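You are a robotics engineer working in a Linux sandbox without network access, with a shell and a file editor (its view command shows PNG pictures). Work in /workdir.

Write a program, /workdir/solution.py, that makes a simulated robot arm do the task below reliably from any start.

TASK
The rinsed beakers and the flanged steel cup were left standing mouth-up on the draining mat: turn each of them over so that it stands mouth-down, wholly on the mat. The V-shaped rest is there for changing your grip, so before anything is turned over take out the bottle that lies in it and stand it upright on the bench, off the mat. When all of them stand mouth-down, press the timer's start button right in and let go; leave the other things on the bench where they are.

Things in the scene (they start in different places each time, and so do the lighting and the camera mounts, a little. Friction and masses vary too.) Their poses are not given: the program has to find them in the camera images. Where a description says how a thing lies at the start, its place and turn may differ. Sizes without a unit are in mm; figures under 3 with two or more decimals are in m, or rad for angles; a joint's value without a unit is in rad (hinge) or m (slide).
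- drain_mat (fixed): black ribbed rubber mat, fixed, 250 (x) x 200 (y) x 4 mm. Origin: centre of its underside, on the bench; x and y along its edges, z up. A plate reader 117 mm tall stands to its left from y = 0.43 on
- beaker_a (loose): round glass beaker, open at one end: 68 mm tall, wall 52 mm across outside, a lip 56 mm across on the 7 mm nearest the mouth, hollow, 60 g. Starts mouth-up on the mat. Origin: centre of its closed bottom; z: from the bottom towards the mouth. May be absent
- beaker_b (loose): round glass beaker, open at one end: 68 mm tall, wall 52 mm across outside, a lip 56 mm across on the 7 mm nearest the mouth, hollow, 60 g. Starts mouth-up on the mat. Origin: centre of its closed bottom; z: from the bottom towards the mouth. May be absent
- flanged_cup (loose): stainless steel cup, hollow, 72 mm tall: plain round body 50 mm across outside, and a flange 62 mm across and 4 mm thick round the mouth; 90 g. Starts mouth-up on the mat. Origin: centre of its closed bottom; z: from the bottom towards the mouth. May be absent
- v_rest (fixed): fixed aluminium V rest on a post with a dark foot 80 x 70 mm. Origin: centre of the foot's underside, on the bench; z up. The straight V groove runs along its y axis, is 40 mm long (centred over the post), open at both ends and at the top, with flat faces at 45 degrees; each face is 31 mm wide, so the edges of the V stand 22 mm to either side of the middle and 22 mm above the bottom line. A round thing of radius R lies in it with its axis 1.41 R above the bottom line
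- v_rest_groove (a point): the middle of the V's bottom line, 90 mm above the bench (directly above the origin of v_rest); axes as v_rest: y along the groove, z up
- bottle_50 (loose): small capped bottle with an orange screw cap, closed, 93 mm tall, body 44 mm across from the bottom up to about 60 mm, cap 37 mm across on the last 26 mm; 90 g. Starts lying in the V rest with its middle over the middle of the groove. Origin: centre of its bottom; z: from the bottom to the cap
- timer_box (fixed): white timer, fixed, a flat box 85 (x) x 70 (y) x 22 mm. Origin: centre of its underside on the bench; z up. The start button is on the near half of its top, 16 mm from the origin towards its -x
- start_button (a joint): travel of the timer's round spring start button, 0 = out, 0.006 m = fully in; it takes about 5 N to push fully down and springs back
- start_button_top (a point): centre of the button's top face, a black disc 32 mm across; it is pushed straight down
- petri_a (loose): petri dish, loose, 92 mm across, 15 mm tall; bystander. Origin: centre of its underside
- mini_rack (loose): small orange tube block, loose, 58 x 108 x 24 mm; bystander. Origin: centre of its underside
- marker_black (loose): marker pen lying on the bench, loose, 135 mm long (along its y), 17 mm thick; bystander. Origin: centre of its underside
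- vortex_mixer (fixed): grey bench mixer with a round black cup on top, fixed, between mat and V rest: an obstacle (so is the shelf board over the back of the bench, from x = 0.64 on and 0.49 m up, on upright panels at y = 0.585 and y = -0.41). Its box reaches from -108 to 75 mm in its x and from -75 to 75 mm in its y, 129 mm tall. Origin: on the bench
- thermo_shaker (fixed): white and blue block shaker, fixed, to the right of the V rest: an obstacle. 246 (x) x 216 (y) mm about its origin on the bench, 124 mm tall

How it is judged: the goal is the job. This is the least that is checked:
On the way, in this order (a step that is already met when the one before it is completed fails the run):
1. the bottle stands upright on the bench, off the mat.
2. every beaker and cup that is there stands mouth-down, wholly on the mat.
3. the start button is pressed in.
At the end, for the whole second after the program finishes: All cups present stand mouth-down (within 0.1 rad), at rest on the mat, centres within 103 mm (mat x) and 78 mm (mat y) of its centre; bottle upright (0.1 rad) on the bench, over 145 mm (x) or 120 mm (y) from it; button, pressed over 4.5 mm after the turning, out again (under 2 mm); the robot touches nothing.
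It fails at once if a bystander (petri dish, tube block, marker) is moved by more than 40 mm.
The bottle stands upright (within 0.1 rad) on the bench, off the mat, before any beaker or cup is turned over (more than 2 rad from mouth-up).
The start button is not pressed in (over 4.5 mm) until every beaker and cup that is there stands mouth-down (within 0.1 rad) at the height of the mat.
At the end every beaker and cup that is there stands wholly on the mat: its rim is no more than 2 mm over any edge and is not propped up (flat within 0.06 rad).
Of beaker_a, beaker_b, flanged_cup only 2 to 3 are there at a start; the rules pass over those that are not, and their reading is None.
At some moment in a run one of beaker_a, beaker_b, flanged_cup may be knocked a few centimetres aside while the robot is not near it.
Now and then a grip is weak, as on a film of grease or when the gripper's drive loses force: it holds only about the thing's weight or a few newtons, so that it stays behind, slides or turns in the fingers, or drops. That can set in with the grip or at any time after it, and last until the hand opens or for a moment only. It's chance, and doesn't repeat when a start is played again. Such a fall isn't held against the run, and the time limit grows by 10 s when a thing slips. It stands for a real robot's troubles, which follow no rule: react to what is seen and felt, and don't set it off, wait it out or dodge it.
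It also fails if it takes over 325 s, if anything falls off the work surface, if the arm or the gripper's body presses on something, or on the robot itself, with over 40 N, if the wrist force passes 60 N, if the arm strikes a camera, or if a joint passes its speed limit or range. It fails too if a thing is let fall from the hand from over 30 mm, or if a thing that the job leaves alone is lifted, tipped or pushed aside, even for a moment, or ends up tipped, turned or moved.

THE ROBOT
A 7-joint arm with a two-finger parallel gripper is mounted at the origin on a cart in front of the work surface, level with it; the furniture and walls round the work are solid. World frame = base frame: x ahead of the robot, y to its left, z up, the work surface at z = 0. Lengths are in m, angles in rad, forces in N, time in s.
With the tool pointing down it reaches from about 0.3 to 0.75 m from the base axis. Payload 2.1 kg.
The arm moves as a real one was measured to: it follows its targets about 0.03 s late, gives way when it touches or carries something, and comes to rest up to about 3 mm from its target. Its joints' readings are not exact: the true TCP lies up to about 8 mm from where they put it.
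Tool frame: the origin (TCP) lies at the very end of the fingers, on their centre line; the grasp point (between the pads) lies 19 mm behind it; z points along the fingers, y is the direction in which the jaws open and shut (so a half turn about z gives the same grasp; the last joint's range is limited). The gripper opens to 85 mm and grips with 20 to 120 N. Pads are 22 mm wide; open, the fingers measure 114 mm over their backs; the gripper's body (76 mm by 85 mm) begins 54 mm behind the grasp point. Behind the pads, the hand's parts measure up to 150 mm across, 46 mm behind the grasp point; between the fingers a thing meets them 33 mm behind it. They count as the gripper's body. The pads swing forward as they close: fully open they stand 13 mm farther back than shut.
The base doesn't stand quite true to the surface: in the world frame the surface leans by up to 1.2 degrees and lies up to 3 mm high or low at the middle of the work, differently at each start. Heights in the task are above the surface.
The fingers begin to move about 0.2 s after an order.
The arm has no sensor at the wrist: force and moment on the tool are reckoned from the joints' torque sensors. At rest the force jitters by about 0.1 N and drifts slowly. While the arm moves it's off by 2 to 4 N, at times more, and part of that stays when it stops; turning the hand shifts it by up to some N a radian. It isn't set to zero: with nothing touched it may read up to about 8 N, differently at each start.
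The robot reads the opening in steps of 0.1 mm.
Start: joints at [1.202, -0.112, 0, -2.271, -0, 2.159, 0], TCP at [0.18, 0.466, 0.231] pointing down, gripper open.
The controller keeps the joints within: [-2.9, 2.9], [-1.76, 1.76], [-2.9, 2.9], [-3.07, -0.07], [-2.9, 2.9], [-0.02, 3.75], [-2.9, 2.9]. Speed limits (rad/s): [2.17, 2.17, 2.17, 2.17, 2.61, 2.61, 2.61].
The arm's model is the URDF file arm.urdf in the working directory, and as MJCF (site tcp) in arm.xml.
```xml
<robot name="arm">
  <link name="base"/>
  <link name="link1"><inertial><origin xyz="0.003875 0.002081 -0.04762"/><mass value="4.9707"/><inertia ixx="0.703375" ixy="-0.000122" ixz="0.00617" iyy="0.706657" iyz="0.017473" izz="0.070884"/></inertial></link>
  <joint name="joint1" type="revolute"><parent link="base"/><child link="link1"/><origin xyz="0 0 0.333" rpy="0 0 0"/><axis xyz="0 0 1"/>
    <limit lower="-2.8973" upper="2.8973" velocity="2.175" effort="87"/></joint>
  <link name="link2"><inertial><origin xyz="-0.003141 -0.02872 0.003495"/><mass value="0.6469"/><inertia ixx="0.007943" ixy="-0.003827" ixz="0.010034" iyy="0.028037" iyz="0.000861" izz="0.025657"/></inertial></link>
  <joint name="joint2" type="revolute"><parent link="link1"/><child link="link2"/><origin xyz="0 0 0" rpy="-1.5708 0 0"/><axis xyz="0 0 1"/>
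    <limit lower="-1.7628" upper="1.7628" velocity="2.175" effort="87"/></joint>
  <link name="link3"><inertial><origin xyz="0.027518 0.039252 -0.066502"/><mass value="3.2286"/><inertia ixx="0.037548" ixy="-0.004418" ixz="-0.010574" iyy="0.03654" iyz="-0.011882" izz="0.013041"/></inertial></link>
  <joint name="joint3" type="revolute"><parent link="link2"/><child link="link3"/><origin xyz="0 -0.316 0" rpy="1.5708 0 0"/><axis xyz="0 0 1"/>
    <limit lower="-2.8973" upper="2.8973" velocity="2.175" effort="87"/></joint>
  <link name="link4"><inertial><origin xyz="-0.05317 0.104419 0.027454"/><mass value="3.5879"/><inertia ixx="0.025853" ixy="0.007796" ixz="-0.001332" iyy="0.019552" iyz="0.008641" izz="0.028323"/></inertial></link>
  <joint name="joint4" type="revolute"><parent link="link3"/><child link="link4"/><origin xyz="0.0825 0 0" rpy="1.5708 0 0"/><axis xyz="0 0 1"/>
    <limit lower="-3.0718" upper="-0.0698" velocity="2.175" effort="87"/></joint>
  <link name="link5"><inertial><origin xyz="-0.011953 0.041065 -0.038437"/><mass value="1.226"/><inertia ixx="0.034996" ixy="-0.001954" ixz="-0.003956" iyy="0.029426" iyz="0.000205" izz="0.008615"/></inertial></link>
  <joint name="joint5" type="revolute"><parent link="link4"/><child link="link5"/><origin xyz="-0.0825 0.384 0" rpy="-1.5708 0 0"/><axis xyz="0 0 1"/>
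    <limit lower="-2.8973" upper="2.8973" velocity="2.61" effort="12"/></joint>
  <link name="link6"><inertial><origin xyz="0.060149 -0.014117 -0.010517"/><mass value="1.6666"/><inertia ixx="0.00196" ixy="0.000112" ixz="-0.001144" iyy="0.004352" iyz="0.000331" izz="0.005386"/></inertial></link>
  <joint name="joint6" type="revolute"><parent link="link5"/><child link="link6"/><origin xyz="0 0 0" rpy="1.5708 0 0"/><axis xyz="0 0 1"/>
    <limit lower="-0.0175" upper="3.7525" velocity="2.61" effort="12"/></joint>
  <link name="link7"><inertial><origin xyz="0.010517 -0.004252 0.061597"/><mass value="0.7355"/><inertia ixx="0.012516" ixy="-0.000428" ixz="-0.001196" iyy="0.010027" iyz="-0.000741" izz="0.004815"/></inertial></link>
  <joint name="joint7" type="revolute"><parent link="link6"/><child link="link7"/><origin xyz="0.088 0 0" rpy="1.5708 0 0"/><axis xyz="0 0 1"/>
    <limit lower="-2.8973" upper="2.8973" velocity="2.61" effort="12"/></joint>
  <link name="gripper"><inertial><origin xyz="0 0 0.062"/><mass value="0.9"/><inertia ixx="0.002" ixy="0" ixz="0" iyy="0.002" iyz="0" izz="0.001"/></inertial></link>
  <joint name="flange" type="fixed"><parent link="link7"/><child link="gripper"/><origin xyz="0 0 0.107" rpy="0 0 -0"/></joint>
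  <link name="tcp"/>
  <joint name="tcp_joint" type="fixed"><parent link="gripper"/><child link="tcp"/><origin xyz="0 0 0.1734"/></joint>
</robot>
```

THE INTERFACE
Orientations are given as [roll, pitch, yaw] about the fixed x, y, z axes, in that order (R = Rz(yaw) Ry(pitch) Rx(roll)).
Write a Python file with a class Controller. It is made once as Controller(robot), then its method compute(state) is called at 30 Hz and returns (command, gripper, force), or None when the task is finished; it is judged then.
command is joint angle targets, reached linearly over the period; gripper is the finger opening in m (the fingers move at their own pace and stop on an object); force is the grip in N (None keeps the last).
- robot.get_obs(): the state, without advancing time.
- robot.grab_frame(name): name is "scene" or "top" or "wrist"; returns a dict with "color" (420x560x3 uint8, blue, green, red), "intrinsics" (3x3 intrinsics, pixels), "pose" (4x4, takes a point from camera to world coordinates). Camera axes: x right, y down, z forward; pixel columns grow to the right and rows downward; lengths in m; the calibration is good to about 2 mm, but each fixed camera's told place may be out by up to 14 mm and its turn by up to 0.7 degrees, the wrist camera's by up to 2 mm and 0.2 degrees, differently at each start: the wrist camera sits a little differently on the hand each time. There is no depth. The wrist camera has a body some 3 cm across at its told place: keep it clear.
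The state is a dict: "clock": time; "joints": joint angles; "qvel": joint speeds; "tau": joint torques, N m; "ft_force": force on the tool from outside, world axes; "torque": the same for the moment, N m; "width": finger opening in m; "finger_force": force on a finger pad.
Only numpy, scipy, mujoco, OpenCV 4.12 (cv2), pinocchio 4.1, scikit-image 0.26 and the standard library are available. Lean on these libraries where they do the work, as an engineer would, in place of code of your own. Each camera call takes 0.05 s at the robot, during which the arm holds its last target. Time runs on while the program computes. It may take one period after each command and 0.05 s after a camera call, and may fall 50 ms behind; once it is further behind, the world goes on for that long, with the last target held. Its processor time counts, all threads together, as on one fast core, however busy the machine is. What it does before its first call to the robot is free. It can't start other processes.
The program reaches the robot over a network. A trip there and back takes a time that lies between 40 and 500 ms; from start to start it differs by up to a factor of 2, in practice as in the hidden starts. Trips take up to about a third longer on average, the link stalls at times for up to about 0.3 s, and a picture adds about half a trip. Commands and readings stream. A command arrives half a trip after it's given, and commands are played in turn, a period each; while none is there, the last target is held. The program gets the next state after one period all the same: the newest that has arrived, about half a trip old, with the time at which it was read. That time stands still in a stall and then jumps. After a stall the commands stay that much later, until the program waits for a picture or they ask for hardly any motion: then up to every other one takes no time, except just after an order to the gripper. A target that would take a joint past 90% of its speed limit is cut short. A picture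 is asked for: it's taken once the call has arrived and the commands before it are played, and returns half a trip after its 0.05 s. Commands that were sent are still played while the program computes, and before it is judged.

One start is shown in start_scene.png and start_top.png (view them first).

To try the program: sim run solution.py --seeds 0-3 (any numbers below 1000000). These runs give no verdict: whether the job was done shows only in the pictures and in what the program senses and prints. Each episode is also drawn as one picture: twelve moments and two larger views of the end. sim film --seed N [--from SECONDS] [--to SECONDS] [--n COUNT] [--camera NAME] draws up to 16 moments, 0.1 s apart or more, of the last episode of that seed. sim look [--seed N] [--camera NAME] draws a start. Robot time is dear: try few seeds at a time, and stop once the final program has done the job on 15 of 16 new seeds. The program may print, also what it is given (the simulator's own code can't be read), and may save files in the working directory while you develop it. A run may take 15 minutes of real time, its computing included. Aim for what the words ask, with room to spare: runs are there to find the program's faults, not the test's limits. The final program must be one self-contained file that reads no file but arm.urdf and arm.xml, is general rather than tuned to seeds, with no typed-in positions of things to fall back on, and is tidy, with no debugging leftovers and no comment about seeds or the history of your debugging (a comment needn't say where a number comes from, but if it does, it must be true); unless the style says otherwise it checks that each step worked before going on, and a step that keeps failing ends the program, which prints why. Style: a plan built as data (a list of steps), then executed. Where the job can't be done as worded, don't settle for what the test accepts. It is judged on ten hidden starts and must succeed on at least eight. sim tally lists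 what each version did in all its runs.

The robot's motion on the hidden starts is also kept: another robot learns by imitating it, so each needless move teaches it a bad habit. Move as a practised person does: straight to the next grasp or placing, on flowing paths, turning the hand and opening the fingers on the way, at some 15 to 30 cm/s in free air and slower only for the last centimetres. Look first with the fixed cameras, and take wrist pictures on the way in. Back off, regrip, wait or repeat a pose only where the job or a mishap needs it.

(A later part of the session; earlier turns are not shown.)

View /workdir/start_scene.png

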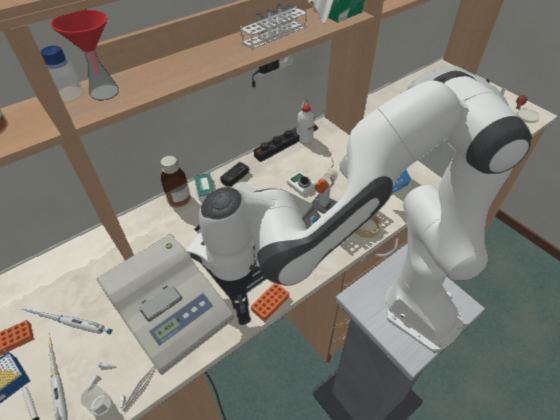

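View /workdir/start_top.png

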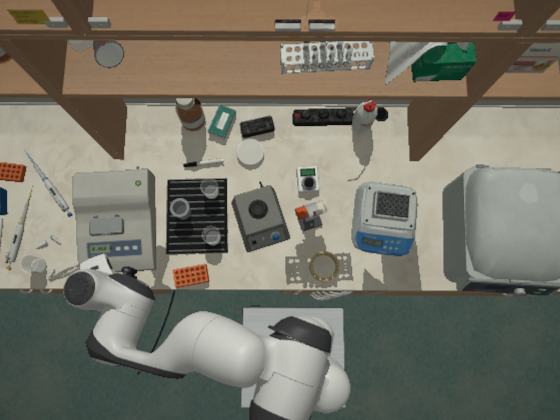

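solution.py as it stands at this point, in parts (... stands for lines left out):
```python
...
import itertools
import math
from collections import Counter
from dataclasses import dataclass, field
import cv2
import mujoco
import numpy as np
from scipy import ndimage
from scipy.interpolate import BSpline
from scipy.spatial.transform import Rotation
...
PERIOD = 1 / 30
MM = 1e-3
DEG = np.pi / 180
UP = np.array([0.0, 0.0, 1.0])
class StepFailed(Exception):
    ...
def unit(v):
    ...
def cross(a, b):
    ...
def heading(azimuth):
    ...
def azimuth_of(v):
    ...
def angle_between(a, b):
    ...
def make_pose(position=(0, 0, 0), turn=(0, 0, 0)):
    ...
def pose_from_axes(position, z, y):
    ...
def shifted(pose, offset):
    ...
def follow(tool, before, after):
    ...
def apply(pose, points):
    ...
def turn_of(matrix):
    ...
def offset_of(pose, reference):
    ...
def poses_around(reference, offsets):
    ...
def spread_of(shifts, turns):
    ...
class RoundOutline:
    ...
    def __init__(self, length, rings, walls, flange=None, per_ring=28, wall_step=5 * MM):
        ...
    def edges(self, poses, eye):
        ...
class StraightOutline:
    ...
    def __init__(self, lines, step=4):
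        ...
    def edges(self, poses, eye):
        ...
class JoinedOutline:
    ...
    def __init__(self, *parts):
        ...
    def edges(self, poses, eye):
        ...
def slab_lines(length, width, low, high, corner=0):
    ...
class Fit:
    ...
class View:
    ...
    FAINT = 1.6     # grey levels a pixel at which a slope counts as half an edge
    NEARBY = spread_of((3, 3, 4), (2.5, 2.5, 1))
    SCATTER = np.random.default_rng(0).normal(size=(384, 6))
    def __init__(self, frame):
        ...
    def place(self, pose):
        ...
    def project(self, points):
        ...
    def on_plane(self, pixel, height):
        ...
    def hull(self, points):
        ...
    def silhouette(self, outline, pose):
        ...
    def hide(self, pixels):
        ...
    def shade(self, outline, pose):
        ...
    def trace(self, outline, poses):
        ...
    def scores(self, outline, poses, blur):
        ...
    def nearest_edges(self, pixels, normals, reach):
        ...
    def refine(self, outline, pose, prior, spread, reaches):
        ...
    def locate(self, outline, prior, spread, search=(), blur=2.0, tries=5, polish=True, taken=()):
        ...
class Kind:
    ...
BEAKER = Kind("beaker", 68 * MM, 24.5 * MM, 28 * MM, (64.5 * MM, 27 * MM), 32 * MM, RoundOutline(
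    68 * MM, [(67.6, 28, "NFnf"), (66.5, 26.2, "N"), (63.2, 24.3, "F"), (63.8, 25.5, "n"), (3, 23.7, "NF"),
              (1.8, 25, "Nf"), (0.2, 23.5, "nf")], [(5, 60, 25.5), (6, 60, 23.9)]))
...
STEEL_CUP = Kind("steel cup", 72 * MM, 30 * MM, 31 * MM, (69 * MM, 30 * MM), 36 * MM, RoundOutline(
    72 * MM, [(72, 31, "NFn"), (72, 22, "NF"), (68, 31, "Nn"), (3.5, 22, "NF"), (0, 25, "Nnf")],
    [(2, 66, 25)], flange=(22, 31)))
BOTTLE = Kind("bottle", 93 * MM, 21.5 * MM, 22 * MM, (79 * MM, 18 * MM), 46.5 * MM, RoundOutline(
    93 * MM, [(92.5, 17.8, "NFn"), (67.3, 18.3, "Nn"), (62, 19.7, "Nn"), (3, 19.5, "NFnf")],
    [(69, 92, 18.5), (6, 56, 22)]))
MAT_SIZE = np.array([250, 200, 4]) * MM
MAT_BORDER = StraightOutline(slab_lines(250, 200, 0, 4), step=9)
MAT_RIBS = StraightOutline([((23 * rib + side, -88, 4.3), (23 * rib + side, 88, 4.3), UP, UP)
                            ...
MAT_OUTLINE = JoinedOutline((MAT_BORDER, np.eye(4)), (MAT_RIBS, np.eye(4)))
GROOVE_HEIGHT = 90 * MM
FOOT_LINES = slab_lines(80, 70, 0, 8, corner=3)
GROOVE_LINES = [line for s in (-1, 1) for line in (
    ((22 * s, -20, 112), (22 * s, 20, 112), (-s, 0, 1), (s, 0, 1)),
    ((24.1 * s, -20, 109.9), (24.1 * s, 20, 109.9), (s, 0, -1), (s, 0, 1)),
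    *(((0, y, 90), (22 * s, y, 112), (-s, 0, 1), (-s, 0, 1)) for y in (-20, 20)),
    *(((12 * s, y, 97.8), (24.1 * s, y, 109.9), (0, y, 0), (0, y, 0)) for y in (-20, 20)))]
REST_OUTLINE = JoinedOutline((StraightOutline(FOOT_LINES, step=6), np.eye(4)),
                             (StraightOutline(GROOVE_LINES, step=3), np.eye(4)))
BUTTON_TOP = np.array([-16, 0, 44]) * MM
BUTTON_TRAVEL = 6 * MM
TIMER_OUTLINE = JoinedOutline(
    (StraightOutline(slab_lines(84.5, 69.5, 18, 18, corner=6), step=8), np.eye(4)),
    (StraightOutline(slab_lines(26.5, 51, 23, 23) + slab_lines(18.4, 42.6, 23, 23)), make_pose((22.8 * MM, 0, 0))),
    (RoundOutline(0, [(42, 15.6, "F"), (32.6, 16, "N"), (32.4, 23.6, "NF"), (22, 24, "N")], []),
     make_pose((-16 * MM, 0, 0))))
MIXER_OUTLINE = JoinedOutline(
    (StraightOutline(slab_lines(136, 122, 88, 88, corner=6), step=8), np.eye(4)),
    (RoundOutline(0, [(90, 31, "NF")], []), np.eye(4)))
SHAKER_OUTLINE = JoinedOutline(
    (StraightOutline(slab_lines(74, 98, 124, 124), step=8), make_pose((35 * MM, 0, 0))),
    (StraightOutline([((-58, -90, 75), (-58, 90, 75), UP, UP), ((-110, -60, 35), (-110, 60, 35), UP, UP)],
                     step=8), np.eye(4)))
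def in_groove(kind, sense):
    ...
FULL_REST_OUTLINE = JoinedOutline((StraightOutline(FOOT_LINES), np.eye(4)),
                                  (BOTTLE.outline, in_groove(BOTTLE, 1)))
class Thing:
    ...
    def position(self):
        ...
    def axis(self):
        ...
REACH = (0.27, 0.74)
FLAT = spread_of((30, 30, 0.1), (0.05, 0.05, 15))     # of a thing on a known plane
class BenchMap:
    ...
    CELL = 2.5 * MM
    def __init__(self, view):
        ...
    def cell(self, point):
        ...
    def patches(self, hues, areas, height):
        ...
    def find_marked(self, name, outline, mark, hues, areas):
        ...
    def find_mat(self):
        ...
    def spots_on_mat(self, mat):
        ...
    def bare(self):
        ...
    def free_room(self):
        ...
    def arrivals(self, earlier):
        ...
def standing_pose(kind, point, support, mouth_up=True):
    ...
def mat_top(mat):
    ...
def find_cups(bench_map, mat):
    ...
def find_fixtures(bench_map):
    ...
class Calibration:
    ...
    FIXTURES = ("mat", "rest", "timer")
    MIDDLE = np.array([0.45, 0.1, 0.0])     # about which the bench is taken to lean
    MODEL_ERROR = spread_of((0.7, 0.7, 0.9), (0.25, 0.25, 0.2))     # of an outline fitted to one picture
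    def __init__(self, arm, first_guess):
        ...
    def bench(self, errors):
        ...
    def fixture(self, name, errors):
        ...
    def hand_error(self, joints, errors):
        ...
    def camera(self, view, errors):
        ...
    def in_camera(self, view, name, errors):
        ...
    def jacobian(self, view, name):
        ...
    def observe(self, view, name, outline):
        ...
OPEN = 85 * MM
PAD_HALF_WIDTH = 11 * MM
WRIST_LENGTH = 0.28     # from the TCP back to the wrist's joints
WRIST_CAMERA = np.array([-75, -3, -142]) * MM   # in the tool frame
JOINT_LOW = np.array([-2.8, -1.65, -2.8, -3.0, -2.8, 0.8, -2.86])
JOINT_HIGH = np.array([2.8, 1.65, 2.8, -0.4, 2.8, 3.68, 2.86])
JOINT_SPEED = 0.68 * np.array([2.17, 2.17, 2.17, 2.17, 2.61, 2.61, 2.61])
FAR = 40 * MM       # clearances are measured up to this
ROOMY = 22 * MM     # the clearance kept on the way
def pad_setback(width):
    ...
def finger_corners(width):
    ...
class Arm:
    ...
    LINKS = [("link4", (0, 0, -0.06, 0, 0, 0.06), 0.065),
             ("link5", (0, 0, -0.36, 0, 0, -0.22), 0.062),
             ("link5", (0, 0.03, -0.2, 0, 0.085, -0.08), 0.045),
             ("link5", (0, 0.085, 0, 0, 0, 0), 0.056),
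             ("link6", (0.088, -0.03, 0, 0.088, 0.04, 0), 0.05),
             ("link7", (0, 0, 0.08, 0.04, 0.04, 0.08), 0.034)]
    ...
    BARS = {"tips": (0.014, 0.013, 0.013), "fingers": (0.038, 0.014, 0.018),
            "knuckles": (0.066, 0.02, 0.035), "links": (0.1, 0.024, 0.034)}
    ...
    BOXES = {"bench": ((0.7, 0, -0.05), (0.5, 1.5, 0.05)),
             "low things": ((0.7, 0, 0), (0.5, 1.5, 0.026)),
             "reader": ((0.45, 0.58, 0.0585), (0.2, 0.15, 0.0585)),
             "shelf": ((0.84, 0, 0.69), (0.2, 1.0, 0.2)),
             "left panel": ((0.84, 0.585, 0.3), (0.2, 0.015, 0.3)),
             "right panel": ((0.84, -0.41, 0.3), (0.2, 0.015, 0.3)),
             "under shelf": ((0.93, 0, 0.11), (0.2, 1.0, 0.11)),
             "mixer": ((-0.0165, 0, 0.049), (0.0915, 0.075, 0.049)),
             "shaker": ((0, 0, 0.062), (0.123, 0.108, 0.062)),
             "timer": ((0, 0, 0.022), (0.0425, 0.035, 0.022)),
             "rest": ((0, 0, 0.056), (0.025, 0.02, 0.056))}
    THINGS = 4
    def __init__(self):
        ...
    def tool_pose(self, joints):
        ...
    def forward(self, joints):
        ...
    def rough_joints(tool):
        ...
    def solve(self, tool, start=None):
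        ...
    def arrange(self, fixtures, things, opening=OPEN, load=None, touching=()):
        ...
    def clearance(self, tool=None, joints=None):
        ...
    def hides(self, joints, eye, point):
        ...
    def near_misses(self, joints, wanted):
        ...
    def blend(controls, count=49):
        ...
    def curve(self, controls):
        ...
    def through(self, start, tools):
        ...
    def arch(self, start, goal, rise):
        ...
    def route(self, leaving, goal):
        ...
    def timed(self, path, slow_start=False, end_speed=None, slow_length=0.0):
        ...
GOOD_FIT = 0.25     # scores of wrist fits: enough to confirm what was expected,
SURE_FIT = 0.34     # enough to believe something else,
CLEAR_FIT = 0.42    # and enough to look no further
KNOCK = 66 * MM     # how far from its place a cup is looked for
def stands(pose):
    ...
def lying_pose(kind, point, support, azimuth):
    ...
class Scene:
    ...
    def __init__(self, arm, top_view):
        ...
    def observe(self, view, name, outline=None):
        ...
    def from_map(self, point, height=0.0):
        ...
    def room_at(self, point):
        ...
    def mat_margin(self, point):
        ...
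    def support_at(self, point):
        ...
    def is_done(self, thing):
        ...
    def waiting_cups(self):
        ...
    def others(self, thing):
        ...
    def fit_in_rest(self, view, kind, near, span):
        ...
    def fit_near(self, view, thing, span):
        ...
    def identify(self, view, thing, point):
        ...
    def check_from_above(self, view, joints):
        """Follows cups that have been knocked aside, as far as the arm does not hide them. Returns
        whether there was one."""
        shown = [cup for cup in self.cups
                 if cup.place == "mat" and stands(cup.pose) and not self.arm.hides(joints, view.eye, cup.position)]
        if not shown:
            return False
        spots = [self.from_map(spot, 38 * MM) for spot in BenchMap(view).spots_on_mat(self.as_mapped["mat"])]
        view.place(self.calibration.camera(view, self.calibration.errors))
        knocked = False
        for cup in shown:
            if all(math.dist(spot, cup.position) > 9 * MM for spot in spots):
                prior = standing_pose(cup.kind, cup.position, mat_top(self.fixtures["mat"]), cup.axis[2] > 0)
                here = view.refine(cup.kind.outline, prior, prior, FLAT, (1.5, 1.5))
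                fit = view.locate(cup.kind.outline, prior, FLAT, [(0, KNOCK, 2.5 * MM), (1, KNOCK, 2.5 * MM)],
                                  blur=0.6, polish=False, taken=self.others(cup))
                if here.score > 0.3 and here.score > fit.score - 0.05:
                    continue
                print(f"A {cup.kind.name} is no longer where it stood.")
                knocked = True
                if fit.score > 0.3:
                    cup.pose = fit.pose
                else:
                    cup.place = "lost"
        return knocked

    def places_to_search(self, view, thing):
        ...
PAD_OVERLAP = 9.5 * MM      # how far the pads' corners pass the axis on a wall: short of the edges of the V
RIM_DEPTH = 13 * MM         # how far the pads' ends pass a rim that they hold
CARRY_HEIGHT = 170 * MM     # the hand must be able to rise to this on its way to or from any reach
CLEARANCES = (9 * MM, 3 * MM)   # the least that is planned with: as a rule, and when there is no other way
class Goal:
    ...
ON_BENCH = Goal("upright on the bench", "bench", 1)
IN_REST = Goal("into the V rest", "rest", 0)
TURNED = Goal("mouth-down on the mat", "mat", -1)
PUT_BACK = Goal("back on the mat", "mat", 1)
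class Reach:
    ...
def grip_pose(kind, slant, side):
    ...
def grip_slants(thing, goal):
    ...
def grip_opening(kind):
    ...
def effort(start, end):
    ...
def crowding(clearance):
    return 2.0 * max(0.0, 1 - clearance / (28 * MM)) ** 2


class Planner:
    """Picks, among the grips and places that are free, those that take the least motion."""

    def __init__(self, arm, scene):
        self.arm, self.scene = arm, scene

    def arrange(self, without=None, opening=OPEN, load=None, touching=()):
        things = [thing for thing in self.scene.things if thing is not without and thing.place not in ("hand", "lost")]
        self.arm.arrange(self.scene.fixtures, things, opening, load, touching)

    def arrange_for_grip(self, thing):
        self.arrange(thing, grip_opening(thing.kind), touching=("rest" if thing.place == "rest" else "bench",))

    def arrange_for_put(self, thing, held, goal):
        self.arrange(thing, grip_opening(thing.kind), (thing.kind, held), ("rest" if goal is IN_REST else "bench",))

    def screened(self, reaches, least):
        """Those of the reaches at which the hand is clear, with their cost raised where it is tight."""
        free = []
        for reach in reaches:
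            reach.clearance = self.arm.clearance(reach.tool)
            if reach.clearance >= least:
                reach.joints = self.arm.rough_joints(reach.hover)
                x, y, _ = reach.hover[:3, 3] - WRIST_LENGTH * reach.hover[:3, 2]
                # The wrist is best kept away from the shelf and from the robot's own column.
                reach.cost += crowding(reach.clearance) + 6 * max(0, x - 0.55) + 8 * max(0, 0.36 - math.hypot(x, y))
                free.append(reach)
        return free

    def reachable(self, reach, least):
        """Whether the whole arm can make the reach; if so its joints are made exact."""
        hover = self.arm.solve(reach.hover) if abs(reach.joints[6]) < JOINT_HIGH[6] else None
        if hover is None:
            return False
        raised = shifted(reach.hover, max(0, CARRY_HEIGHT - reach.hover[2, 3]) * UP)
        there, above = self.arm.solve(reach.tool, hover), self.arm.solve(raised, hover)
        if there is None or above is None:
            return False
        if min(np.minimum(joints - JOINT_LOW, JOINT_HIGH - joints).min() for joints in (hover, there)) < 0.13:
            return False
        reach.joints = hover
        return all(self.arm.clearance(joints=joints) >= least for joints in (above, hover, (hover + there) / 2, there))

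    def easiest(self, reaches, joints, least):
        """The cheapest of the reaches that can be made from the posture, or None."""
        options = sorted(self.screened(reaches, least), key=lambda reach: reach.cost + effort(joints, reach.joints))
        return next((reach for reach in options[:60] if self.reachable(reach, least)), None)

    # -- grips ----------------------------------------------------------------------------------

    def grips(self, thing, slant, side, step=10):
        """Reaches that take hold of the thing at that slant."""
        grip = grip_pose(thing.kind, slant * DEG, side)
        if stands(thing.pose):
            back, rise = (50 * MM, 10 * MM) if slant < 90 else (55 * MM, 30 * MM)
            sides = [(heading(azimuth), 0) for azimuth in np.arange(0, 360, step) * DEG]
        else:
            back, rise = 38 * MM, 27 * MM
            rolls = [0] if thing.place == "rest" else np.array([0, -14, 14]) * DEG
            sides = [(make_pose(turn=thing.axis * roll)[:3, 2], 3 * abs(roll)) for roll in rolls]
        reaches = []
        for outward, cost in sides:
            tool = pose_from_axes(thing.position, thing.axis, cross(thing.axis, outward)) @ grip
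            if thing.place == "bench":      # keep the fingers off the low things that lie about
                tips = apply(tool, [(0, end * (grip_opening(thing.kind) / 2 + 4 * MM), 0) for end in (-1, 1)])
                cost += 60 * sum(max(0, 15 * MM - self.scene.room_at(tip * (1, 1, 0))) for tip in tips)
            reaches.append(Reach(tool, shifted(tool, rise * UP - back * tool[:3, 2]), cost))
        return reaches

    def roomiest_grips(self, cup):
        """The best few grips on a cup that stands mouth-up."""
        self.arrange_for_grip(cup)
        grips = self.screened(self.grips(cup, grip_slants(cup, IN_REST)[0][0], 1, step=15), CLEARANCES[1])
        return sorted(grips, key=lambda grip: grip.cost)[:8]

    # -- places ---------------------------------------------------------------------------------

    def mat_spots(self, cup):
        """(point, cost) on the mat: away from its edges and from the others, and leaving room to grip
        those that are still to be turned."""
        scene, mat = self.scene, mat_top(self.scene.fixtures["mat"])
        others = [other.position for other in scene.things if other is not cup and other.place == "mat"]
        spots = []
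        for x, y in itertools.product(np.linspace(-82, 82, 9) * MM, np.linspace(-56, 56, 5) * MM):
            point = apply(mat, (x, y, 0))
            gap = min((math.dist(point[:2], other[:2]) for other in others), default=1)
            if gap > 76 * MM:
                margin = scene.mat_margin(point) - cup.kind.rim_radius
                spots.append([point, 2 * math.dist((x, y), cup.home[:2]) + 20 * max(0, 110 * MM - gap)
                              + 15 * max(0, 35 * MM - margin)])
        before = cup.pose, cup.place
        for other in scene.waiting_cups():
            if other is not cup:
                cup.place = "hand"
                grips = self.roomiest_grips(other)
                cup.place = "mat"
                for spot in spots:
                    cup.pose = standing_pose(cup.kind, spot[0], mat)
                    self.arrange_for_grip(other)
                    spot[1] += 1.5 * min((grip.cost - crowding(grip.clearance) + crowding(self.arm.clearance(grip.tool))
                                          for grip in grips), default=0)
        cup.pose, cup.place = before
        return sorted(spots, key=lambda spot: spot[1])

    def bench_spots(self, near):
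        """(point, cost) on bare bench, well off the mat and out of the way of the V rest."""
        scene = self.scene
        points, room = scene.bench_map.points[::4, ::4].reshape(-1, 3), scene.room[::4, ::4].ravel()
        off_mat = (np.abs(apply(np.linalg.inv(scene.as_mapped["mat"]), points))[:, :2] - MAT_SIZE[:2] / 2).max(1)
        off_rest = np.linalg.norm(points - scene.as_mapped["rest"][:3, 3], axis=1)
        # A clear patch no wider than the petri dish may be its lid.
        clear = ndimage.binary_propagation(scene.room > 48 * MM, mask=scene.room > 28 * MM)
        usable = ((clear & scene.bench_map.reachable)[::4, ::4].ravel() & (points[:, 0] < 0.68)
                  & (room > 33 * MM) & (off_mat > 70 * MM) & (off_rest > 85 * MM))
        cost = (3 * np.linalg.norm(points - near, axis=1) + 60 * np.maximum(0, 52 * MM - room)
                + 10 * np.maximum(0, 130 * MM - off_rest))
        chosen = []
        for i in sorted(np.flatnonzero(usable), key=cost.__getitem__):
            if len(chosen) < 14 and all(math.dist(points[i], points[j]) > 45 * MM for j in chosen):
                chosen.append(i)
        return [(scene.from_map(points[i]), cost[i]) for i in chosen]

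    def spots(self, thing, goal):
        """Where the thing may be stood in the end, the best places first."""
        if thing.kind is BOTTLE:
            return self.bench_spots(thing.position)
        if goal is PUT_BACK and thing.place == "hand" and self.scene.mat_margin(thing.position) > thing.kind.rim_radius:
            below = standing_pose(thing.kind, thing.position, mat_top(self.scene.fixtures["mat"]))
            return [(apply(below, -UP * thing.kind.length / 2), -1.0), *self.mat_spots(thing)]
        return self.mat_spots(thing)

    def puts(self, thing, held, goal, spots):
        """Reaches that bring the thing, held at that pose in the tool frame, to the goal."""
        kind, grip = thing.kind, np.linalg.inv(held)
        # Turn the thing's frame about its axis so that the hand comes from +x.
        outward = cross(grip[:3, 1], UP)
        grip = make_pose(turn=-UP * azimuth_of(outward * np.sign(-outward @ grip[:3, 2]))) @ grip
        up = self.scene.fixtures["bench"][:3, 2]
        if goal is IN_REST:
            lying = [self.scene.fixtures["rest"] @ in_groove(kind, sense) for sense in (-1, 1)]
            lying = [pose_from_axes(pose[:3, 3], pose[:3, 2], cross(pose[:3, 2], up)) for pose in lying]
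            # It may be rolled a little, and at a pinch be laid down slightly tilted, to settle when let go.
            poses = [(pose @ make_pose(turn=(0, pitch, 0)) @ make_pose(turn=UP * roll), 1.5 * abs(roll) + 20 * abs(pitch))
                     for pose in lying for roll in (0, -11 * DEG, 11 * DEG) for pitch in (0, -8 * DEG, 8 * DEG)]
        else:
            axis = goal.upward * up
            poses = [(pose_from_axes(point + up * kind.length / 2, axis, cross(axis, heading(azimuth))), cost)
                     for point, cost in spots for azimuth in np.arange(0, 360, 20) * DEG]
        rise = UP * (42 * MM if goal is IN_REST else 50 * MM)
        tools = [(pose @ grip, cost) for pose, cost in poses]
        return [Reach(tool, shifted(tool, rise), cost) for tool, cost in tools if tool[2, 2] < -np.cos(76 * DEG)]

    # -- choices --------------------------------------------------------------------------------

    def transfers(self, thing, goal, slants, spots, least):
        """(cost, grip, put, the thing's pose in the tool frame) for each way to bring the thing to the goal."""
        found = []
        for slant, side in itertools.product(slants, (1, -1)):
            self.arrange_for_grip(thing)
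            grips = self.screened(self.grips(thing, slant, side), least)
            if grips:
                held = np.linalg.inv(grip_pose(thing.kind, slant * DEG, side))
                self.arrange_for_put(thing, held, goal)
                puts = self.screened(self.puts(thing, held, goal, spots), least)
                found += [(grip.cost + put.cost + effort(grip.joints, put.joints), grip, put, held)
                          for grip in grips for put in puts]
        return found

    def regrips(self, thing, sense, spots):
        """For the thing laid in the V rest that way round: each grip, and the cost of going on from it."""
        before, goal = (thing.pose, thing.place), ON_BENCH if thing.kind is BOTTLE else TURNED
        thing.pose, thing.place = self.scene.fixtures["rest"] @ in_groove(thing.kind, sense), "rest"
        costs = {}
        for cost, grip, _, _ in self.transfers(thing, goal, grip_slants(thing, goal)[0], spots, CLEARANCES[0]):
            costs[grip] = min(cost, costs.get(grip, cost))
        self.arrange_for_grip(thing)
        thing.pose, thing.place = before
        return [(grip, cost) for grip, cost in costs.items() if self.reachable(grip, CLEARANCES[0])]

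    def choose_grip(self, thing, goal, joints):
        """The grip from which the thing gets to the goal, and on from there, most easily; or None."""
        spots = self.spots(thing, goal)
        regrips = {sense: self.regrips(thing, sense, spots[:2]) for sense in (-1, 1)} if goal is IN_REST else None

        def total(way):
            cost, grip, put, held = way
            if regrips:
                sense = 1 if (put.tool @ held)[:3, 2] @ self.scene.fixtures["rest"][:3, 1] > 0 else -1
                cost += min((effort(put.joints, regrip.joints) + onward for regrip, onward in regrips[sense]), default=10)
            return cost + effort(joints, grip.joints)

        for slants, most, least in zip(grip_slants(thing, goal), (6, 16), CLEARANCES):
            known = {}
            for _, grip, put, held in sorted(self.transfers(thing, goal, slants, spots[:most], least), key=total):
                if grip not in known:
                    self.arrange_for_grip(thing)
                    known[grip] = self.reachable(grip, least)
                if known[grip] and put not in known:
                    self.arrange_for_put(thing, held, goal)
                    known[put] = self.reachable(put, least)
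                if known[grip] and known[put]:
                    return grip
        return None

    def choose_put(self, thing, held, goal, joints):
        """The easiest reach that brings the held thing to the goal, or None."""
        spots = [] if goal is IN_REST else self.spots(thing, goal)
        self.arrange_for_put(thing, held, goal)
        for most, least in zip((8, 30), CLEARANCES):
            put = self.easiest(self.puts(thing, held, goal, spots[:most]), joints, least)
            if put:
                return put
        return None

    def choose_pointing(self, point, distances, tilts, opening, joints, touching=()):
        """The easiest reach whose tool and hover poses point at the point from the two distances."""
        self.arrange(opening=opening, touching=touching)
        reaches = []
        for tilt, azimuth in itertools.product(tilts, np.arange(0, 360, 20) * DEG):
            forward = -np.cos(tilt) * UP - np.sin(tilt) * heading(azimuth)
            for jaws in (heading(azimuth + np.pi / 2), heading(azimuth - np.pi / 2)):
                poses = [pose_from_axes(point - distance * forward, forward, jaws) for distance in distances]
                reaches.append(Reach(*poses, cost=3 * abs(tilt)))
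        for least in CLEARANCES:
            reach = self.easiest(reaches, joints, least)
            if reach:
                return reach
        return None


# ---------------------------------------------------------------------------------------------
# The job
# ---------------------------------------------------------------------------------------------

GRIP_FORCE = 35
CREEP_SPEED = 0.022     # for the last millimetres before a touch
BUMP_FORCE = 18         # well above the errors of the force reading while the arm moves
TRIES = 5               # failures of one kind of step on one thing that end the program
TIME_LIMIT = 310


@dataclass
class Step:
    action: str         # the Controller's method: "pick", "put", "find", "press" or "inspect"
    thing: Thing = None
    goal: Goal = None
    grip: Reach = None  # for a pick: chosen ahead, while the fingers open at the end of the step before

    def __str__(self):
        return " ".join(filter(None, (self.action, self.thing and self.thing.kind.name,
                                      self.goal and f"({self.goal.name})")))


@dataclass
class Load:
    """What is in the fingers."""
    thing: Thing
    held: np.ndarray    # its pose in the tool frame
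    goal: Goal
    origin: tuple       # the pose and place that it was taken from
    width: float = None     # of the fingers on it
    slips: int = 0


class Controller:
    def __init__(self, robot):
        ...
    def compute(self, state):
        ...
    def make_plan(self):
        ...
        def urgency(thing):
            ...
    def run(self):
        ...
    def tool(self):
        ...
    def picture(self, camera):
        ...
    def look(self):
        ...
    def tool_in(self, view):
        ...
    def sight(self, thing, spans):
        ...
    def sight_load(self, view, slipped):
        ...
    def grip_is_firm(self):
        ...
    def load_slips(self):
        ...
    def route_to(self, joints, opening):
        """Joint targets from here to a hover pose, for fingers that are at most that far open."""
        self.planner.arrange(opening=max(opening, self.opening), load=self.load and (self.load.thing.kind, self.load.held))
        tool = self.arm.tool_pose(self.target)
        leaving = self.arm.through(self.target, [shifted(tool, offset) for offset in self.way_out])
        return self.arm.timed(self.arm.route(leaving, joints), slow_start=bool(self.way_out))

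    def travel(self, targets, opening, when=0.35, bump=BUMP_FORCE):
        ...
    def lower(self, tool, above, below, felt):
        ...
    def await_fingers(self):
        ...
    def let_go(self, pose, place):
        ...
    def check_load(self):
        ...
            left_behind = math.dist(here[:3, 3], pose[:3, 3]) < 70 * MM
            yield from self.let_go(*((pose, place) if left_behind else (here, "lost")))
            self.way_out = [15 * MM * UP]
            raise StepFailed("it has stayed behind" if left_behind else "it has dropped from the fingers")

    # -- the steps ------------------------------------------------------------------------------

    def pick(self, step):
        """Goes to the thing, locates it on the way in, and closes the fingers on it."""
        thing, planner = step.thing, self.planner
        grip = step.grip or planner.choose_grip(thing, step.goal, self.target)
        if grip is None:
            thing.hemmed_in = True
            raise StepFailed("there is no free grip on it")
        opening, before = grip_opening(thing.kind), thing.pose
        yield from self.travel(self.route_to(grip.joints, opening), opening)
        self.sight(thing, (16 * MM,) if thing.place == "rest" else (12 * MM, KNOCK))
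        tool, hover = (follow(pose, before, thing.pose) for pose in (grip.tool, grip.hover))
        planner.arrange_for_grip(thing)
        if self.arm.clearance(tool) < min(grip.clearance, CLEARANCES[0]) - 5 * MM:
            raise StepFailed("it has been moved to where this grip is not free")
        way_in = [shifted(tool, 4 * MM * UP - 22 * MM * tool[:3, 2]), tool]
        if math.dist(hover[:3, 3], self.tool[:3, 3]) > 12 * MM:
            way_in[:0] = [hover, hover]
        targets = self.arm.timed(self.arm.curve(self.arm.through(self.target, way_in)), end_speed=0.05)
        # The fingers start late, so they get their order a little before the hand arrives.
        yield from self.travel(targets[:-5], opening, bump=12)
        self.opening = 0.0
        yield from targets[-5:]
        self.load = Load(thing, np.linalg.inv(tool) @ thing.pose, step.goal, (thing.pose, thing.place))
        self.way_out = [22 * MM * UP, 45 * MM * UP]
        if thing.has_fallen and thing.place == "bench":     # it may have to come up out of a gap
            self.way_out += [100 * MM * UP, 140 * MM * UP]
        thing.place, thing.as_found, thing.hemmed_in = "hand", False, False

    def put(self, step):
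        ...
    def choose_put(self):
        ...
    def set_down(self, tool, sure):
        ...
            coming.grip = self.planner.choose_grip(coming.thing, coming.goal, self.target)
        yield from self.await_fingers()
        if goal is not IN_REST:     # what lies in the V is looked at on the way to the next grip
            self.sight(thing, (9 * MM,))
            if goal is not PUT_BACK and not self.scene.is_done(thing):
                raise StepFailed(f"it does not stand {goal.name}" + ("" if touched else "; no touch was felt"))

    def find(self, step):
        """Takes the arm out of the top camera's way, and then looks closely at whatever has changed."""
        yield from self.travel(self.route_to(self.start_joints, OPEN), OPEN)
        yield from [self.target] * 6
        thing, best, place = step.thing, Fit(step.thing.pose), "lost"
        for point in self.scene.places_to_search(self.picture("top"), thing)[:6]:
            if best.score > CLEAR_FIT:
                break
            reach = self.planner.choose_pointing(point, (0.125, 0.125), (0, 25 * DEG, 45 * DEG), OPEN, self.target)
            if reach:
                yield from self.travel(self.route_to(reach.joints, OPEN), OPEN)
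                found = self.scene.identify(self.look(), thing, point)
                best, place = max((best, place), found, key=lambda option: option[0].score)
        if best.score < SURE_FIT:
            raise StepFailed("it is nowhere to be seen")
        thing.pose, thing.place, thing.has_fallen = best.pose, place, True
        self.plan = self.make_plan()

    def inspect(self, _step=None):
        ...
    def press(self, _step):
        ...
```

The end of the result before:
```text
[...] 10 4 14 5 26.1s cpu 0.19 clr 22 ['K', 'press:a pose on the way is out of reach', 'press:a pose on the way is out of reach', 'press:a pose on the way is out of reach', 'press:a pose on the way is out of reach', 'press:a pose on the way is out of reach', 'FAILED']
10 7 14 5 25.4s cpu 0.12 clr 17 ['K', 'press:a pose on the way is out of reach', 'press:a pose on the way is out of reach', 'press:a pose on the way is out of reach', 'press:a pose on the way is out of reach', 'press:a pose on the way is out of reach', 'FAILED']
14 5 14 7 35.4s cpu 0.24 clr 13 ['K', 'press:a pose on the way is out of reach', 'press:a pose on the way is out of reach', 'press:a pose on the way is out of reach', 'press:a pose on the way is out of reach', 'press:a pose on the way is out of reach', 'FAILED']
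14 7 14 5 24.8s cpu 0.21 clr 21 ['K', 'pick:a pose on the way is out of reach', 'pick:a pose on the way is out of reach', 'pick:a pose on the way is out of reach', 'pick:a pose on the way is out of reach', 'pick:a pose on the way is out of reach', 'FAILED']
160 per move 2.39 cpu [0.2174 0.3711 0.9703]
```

```bash
cd /workdir && python3 - <<'P'
p='dev/p6_ctl.py';s=open(p).read()
s=s.replace('''        leaving = self.arm.through(self.target, [shifted(tool, offset) for offset in self.way_out])
''','''        leaving = [self.target]
        for offset in self.way_out:     # straight up will do where the arm cannot draw back
            options = (self.arm.solve(shifted(tool, way), leaving[-1]) for way in (offset, offset * UP))
            leaving += itertools.islice((joints for joints in options if joints is not None), 1)
''')
open(p,'w').write(s)
P
cat dev/p[1-6]_*.py > solution.py; sed -i 's/Pool(8)/Pool(4)/' dev/b.py; OMP_NUM_THREADS=1 OPENBLAS_NUM_THREADS=1 python3 dev/b.py 20 16
```

```text
4 4 14 7 35.9s cpu 0.36 clr 5 ['K']
320 per move 2.39 cpu [0.19   0.3756 0.913 ]
```

```bash
cd /workdir && python3 - <<'P'
p='dev/p5_plan.py';s=open(p).read()
s=s.replace("if here.score > 0.3 and here.score > fit.score - 0.05:","if here.score > max(0.24, fit.score - 0.05):")
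open(p,'w').write(s)
p='dev/p6_ctl.py';s=open(p).read()
s=s.replace('''    grip: Reach = None  # for a pick: chosen ahead, while the fingers open at the end of the step before''','''    reach: Reach = None     # chosen ahead, while the fingers move at the end of the step before''')
s=s.replace('''    slips: int = 0
''','''    slips: int = 0
    insecure: bool = False  # the grip is weak, or it has slipped more than once
''')
i=s.index("    def pick(self");j=s.index("    def find(self")
s=s[:i]+'''    def plan_ahead(self, mat_in_view):
        """Uses the time that the fingers take to check the mat from above and to choose the next reach."""
        if mat_in_view and self.scene.check_from_above(self.picture("top"), self.target):
            self.plan = self.make_plan()
        coming = self.plan[0]
        if coming.action == "pick":
            coming.reach = self.planner.choose_grip(coming.thing, coming.goal, self.target)
        elif coming.action == "put":
            coming.reach = self.choose_put()

    def pick(self, step):
        """Goes to the thing, locates it on the way in, grips it, and checks that the grip is firm."""
        thing, planner = step.thing, self.planner
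        grip = step.reach or planner.choose_grip(thing, step.goal, self.target)
        if grip is None:
            thing.hemmed_in = True
            raise StepFailed("there is no free grip on it")
        opening, before = grip_opening(thing.kind), thing.pose
        yield from self.travel(self.route_to(grip.joints, opening), opening)
        self.sight(thing, (16 * MM,) if thing.place == "rest" else (12 * MM, KNOCK))
        tool, hover = (follow(pose, before, thing.pose) for pose in (grip.tool, grip.hover))
        planner.arrange_for_grip(thing)
        if self.arm.clearance(tool) < min(grip.clearance, CLEARANCES[0]) - 5 * MM:
            raise StepFailed("it has been moved to where this grip is not free")
        way_in = [shifted(tool, 4 * MM * UP - 22 * MM * tool[:3, 2]), tool]
        if math.dist(hover[:3, 3], self.tool[:3, 3]) > 12 * MM:
            way_in[:0] = [hover, hover]
        targets = self.arm.timed(self.arm.curve(self.arm.through(self.target, way_in)), end_speed=0.05)
        # The fingers start late, so they get their order a little before the hand arrives.
        yield from self.travel(targets[:-5], opening, bump=12)
        self.opening = 0.0
        yield from targets[-5:]
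        place = thing.place
        self.load = Load(thing, np.linalg.inv(tool) @ thing.pose, step.goal, (thing.pose, place))
        thing.place, thing.as_found, thing.hemmed_in = "hand", False, False
        self.way_out = [22 * MM * UP, 45 * MM * UP]
        if thing.has_fallen and place == "bench":       # it may have to come up out of a gap
            self.way_out += [100 * MM * UP, 140 * MM * UP]
        self.plan_ahead(mat_in_view=place == "rest" and thing.kind is not BOTTLE)
        yield from self.await_fingers()
        yield from self.check_load()
        if not self.grip_is_firm():
            yield from self.let_go(*self.load.origin)
            yield from self.await_fingers()
            raise StepFailed("the grip on it is weak")

    def put(self, step):
        """Carries the load to its goal, or to wherever it can go if it has slipped, and sets it down."""
        scene, load = self.scene, self.load
        put = step.reach or self.choose_put()
        while True:
            load.width = self.state["width"]
            arrived = yield from self.travel(self.route_to(put.joints, 2 * load.thing.kind.rim_radius), 0.0)
            wanted = np.linalg.inv(scene.fixtures[load.goal.place]) @ put.tool @ load.held
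            expected, view = load.held, self.look()
            yield from self.check_load()
            seen = self.sight_load(view, slipped=not arrived)
            if not (seen or arrived):
                yield from self.await_fingers()
                yield from self.check_load()
            moved = (math.dist(load.held[:3, 3], expected[:3, 3]) > 9 * MM
                     or angle_between(load.held[:3, 2], expected[:3, 2]) > 9 * DEG)
            if arrived and not moved:
                if load.goal is not ON_BENCH:
                    scene.observe(view, load.goal.place)
                tool = follow(put.tool, put.tool @ load.held, scene.fixtures[load.goal.place] @ wanted)
                break
            print(f"{step}: {'it has moved in the fingers' if moved else 'the grip was felt to give'}")
            load.slips += 1
            load.insecure = not self.grip_is_firm() or load.slips > (1 if moved else 2)
            put = self.choose_put()
            tool = put.tool
            if (math.dist(self.tool[:2, 3], tool[:2, 3]) < 15 * MM and self.tool[2, 3] < put.hover[2, 3] + 15 * MM
                    and np.linalg.norm(offset_of(self.tool, tool)[3:]) < 15 * DEG):
                break       # the hand is over the place already
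            if load.slips > TRIES:
                raise StepFailed("it keeps slipping")
        yield from self.set_down(tool, sure=seen)
        if load.goal is not step.goal:
            raise StepFailed(f"it had to be put {load.goal.name} instead")

    def choose_put(self):
        """The reach for putting the load down: at its goal if that can be reached and the grip is secure,
        and otherwise at the goal that is nearest to how it hangs."""
        load, thing = self.load, self.load.thing
        thing.pose = self.arm.tool_pose(self.target) @ load.held
        goals = [ON_BENCH] if thing.kind is BOTTLE else [TURNED, PUT_BACK]
        if all(other.place != "rest" for other in self.scene.things):
            goals.append(IN_REST)
        goals.sort(key=lambda goal: (load.insecure or goal is not load.goal,
                                     abs(np.arcsin(goal.upward) - np.arcsin(np.clip(thing.axis[2], -1, 1)))))
        for goal in goals:
            put = self.planner.choose_put(thing, load.held, goal, self.target)
            if put:
                load.goal = goal
                return put
        raise StepFailed("there is no free place for it")

    def set_down(self, tool, sure):
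        """Lowers the load until it touches, lets go, and checks that it stands."""
        thing, goal = self.load.thing, self.load.goal
        above, below = {"rest": (4 * MM, 4 * MM), "mat": (5 * MM, 14 * MM), "bench": (7 * MM, 16 * MM)}[goal.place]
        if sure and not self.grip_is_firm():    # weak fingers slide along it instead of feeling the touch
            below = 4 * MM
        yield from self.lower(tool, above if sure else 20 * MM, below,
                              lambda forces: forces[-1] - np.median(forces[-14:]) > 3.5)
        yield from self.check_load()
        if self.tool[2, 3] > tool[2, 3] + 24 * MM:
            self.way_out = [20 * MM * UP]
            raise StepFailed("it has met something on the way down")
        yield from self.let_go(self.tool @ self.load.held, goal.place)
        self.plan_ahead(mat_in_view=goal.place != "mat")
        yield from self.await_fingers()
        if goal is not IN_REST:     # what lies in the V is looked at on the way to the next grip
            self.sight(thing, (9 * MM, 30 * MM))
            if goal is not PUT_BACK and not self.scene.is_done(thing):
                raise StepFailed(f"it does not stand {goal.name}")

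'''+s[j:]
open(p,'w').write(s)
P
cat dev/p[1-6]_*.py > solution.py; awk 'length>120{print FILENAME":"FNR": "length}' dev/p[1-6]_*.py; python3 -m pyflakes solution.py 2>&1 | head; python3 - <<'P'
import ast,re,collections
s=open('/workdir/solution.py').read();t=ast.parse(s)
names=[n.name for n in ast.walk(t) if isinstance(n,(ast.FunctionDef,ast.ClassDef))]+[x.id for n in ast.walk(t) if isinstance(n,ast.Assign) for tg in n.targets for x in ast.walk(tg) if isinstance(x,ast.Name)]+[x.attr for n in ast.walk(t) if isinstance(n,ast.Assign) for tg in n.targets for x in ast.walk(tg) if isinstance(x,ast.Attribute)]+[a.asname or a.name for n in ast.walk(t) if isinstance(n,(ast.Import,ast.ImportFrom)) for a in n.names]
print([n for n in set(names) if len(re.findall(r'\b'+n+r'\b',s))<2])
P
```

```text
dev/p4_arm.py:237: 127
dev/p5_plan.py:47: 124
dev/p5_plan.py:79: 122
dev/p5_plan.py:414: 122
dev/p5_plan.py:460: 122
dev/p6_ctl.py:201: 123
['compute', '__str__', 'mocap_pos']
```

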